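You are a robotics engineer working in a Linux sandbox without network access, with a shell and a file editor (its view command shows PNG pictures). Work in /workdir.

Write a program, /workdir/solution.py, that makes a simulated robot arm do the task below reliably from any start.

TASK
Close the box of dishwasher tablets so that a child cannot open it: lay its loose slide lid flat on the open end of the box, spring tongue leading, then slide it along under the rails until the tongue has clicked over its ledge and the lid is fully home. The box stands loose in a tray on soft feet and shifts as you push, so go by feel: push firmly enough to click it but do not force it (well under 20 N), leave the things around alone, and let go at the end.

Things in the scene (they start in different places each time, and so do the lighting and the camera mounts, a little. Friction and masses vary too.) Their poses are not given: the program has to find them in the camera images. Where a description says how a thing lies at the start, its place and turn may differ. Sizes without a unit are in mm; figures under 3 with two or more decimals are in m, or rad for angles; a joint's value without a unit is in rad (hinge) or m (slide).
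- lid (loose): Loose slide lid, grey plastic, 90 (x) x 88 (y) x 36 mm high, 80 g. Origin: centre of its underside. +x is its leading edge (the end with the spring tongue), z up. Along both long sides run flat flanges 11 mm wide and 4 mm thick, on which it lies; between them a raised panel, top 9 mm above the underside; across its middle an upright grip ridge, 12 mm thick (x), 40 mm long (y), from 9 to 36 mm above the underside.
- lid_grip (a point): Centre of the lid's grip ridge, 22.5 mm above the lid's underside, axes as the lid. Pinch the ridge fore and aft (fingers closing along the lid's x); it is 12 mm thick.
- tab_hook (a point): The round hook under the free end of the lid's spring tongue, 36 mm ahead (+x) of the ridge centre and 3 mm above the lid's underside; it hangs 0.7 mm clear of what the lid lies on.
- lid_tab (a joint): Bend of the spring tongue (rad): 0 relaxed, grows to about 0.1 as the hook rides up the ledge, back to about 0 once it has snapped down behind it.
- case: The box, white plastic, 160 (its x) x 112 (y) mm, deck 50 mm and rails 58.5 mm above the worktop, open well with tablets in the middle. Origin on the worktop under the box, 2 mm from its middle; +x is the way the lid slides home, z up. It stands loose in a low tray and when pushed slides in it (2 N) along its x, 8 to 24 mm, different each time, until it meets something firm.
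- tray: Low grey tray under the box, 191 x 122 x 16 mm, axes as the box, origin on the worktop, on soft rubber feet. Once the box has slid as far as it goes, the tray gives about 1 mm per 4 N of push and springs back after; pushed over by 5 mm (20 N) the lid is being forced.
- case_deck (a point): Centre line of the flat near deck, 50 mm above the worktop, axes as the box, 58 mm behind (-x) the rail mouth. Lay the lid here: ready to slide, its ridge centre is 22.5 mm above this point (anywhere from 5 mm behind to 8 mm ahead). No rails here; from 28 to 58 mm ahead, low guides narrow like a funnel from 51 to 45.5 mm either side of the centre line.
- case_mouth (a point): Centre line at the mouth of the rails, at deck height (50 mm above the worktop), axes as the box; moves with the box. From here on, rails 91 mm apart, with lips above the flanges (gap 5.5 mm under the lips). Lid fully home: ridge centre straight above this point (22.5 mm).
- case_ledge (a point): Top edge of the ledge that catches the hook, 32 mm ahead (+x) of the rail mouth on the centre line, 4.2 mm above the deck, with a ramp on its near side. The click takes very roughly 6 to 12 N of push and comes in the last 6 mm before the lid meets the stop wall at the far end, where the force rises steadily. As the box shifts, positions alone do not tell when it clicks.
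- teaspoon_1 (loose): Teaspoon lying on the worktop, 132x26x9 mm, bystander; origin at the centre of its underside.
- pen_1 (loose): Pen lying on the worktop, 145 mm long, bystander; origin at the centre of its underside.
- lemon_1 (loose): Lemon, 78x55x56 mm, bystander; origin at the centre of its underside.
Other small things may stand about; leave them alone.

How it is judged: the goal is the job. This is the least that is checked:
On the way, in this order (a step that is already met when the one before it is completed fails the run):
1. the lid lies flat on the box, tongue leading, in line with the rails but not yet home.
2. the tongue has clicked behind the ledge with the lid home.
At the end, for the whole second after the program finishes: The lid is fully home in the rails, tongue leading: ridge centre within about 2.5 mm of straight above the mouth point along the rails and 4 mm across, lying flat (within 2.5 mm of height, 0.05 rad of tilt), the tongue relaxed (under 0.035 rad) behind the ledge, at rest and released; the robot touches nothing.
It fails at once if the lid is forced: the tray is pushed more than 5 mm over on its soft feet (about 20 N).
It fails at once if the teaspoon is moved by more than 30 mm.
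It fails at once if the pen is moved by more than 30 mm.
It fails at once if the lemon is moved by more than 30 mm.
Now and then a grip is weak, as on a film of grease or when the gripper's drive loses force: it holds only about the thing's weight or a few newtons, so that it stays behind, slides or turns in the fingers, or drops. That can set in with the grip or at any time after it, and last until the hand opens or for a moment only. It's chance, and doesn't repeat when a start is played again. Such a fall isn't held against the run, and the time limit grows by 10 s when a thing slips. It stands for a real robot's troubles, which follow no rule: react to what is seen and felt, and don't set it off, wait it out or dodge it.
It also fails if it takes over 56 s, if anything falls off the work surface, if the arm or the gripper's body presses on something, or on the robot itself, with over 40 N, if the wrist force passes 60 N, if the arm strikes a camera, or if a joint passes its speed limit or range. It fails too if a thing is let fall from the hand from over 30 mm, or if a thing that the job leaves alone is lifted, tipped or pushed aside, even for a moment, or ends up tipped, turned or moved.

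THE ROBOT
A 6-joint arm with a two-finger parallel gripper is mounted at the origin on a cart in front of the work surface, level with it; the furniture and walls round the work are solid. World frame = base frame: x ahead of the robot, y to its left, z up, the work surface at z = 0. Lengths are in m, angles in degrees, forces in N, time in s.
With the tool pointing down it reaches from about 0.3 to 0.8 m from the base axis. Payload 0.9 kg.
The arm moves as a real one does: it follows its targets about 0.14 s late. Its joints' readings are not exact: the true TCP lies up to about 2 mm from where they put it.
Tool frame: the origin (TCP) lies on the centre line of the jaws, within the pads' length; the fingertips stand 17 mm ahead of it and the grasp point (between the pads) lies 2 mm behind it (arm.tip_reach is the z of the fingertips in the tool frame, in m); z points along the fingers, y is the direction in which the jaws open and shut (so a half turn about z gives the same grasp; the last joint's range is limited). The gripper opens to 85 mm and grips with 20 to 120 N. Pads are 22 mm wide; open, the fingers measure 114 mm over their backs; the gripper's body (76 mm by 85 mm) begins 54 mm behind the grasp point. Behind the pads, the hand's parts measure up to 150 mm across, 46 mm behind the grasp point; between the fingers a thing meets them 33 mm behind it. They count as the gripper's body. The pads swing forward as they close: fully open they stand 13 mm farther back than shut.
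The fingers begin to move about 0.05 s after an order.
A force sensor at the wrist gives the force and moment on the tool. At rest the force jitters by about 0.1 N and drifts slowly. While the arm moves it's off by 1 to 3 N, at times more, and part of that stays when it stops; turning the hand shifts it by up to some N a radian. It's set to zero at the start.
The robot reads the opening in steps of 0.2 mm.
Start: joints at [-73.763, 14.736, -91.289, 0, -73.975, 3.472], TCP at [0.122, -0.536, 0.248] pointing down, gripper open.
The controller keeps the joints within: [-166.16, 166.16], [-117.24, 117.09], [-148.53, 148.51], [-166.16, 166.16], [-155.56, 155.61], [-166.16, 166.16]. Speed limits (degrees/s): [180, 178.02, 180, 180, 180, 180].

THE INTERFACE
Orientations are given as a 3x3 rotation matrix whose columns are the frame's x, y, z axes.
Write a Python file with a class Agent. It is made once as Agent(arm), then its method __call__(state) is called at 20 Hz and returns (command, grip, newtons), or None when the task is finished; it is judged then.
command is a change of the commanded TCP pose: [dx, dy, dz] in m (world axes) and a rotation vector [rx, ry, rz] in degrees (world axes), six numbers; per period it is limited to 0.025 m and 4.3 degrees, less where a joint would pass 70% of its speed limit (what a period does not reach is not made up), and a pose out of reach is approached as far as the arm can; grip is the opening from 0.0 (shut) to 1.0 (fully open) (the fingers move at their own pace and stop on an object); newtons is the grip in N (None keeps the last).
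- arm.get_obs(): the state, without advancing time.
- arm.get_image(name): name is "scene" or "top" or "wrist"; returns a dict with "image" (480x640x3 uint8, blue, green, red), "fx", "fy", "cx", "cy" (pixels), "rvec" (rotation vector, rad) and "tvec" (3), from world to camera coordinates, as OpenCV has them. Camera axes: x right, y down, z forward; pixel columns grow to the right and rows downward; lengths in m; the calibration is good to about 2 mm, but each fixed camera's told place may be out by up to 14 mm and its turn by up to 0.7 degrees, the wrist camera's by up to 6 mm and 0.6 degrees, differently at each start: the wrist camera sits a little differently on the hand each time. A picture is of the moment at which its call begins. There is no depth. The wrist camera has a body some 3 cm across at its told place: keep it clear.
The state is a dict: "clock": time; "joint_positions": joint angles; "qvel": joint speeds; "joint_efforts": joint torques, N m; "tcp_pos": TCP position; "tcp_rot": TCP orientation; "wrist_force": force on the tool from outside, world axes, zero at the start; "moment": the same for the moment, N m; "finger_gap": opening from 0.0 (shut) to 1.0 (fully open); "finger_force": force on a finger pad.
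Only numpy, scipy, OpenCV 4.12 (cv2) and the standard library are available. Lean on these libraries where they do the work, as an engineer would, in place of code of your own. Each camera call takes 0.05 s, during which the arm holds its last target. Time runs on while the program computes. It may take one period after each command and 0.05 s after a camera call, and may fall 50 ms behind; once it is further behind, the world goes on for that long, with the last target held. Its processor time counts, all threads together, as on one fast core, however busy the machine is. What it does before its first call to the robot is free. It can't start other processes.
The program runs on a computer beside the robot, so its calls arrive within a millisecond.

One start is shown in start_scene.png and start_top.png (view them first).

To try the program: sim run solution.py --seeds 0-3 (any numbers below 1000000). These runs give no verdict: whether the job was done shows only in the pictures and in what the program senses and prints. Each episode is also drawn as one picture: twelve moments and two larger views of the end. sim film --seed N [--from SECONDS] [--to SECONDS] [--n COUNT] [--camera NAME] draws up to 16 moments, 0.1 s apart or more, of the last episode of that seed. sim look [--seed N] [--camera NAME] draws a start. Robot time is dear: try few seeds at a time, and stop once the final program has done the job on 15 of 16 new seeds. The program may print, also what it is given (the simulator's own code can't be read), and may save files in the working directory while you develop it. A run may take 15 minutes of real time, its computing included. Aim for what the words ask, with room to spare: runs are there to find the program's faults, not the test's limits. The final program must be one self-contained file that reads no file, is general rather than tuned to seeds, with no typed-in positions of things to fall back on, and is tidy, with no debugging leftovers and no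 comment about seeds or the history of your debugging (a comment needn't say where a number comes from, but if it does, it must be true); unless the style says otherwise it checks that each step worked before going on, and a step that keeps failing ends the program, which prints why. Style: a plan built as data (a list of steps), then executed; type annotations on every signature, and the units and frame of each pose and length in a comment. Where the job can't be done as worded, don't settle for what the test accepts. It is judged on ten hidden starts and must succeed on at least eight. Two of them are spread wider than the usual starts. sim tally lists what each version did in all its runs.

View /workdir/start_scene.png

View /workdir/start_top.png

```bash
cd /workdir; ls -la; sim --help; sim run --help; sim look --help; sim film --help; nproc; python3 -V
```

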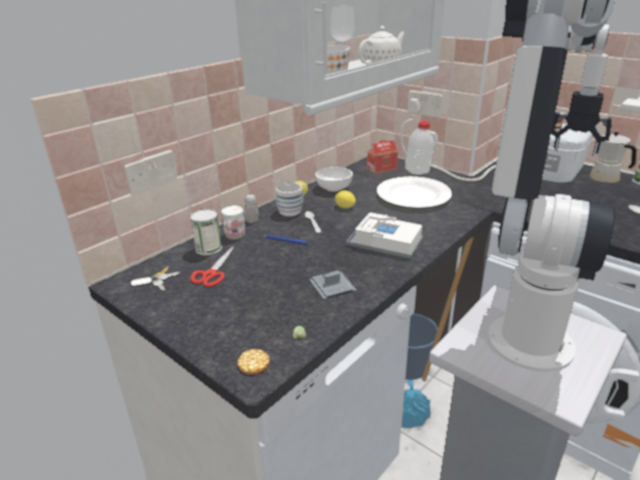

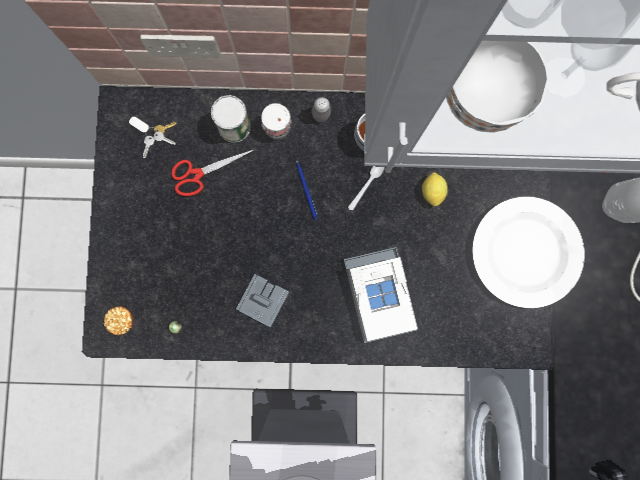

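```text
total 716
drwxr-xr-x  3 agent agent   4096 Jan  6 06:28 .
drwxr-xr-x 23 root  root    4096 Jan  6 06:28 ..
drwxr-xr-x  2 agent agent   4096 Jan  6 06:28 pics
-rw-r--r--  1 agent agent 317578 Jan  1  1970 start_scene.png
-rw-r--r--  1 agent agent 401394 Jan  1  1970 start_top.png
usage: sim [-h] {run,look,film,tally} ...

positional arguments:
  {run,look,film,tally}

options:
  -h, --help            show this help message and exit
usage: sim run [-h] [--seeds SEEDS] [--film] program

positional arguments:
  program

options:
  -h, --help     show this help message and exit
  --seeds SEEDS
  --film
usage: sim look [-h] [--seed SEED] [--camera CAMERA]

options:
  -h, --help       show this help message and exit
  --seed SEED
  --camera CAMERA
usage: sim film [-h] [--seed SEED] [--from START] [--to STOP] [--n N]
                [--camera CAMERA]

options:
  -h, --help       show this help message and exit
  --seed SEED
  --from START
  --to STOP
  --n N
  --camera CAMERA
4
Python 3.13.15
```

```bash
cd /workdir; for s in 0 1 2 3 4 5 6 7; do sim look --seed $s --camera top; done; sim look --seed 0 --camera wrist; sim look --seed 1; ls pics; sim tally
```

```text
picture: /workdir/pics/look_1.png
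picture: /workdir/pics/look_2.png
picture: /workdir/pics/look_3.png
picture: /workdir/pics/look_4.png
picture: /workdir/pics/look_5.png
picture: /workdir/pics/look_6.png
picture: /workdir/pics/look_7.png
picture: /workdir/pics/look_8.png
picture: /workdir/pics/look_9.png
picture: /workdir/pics/look_10.png
look_1.png
look_10.png
look_2.png
look_3.png
look_4.png
look_5.png
look_6.png
look_7.png
look_8.png
look_9.png
no runs yet
```

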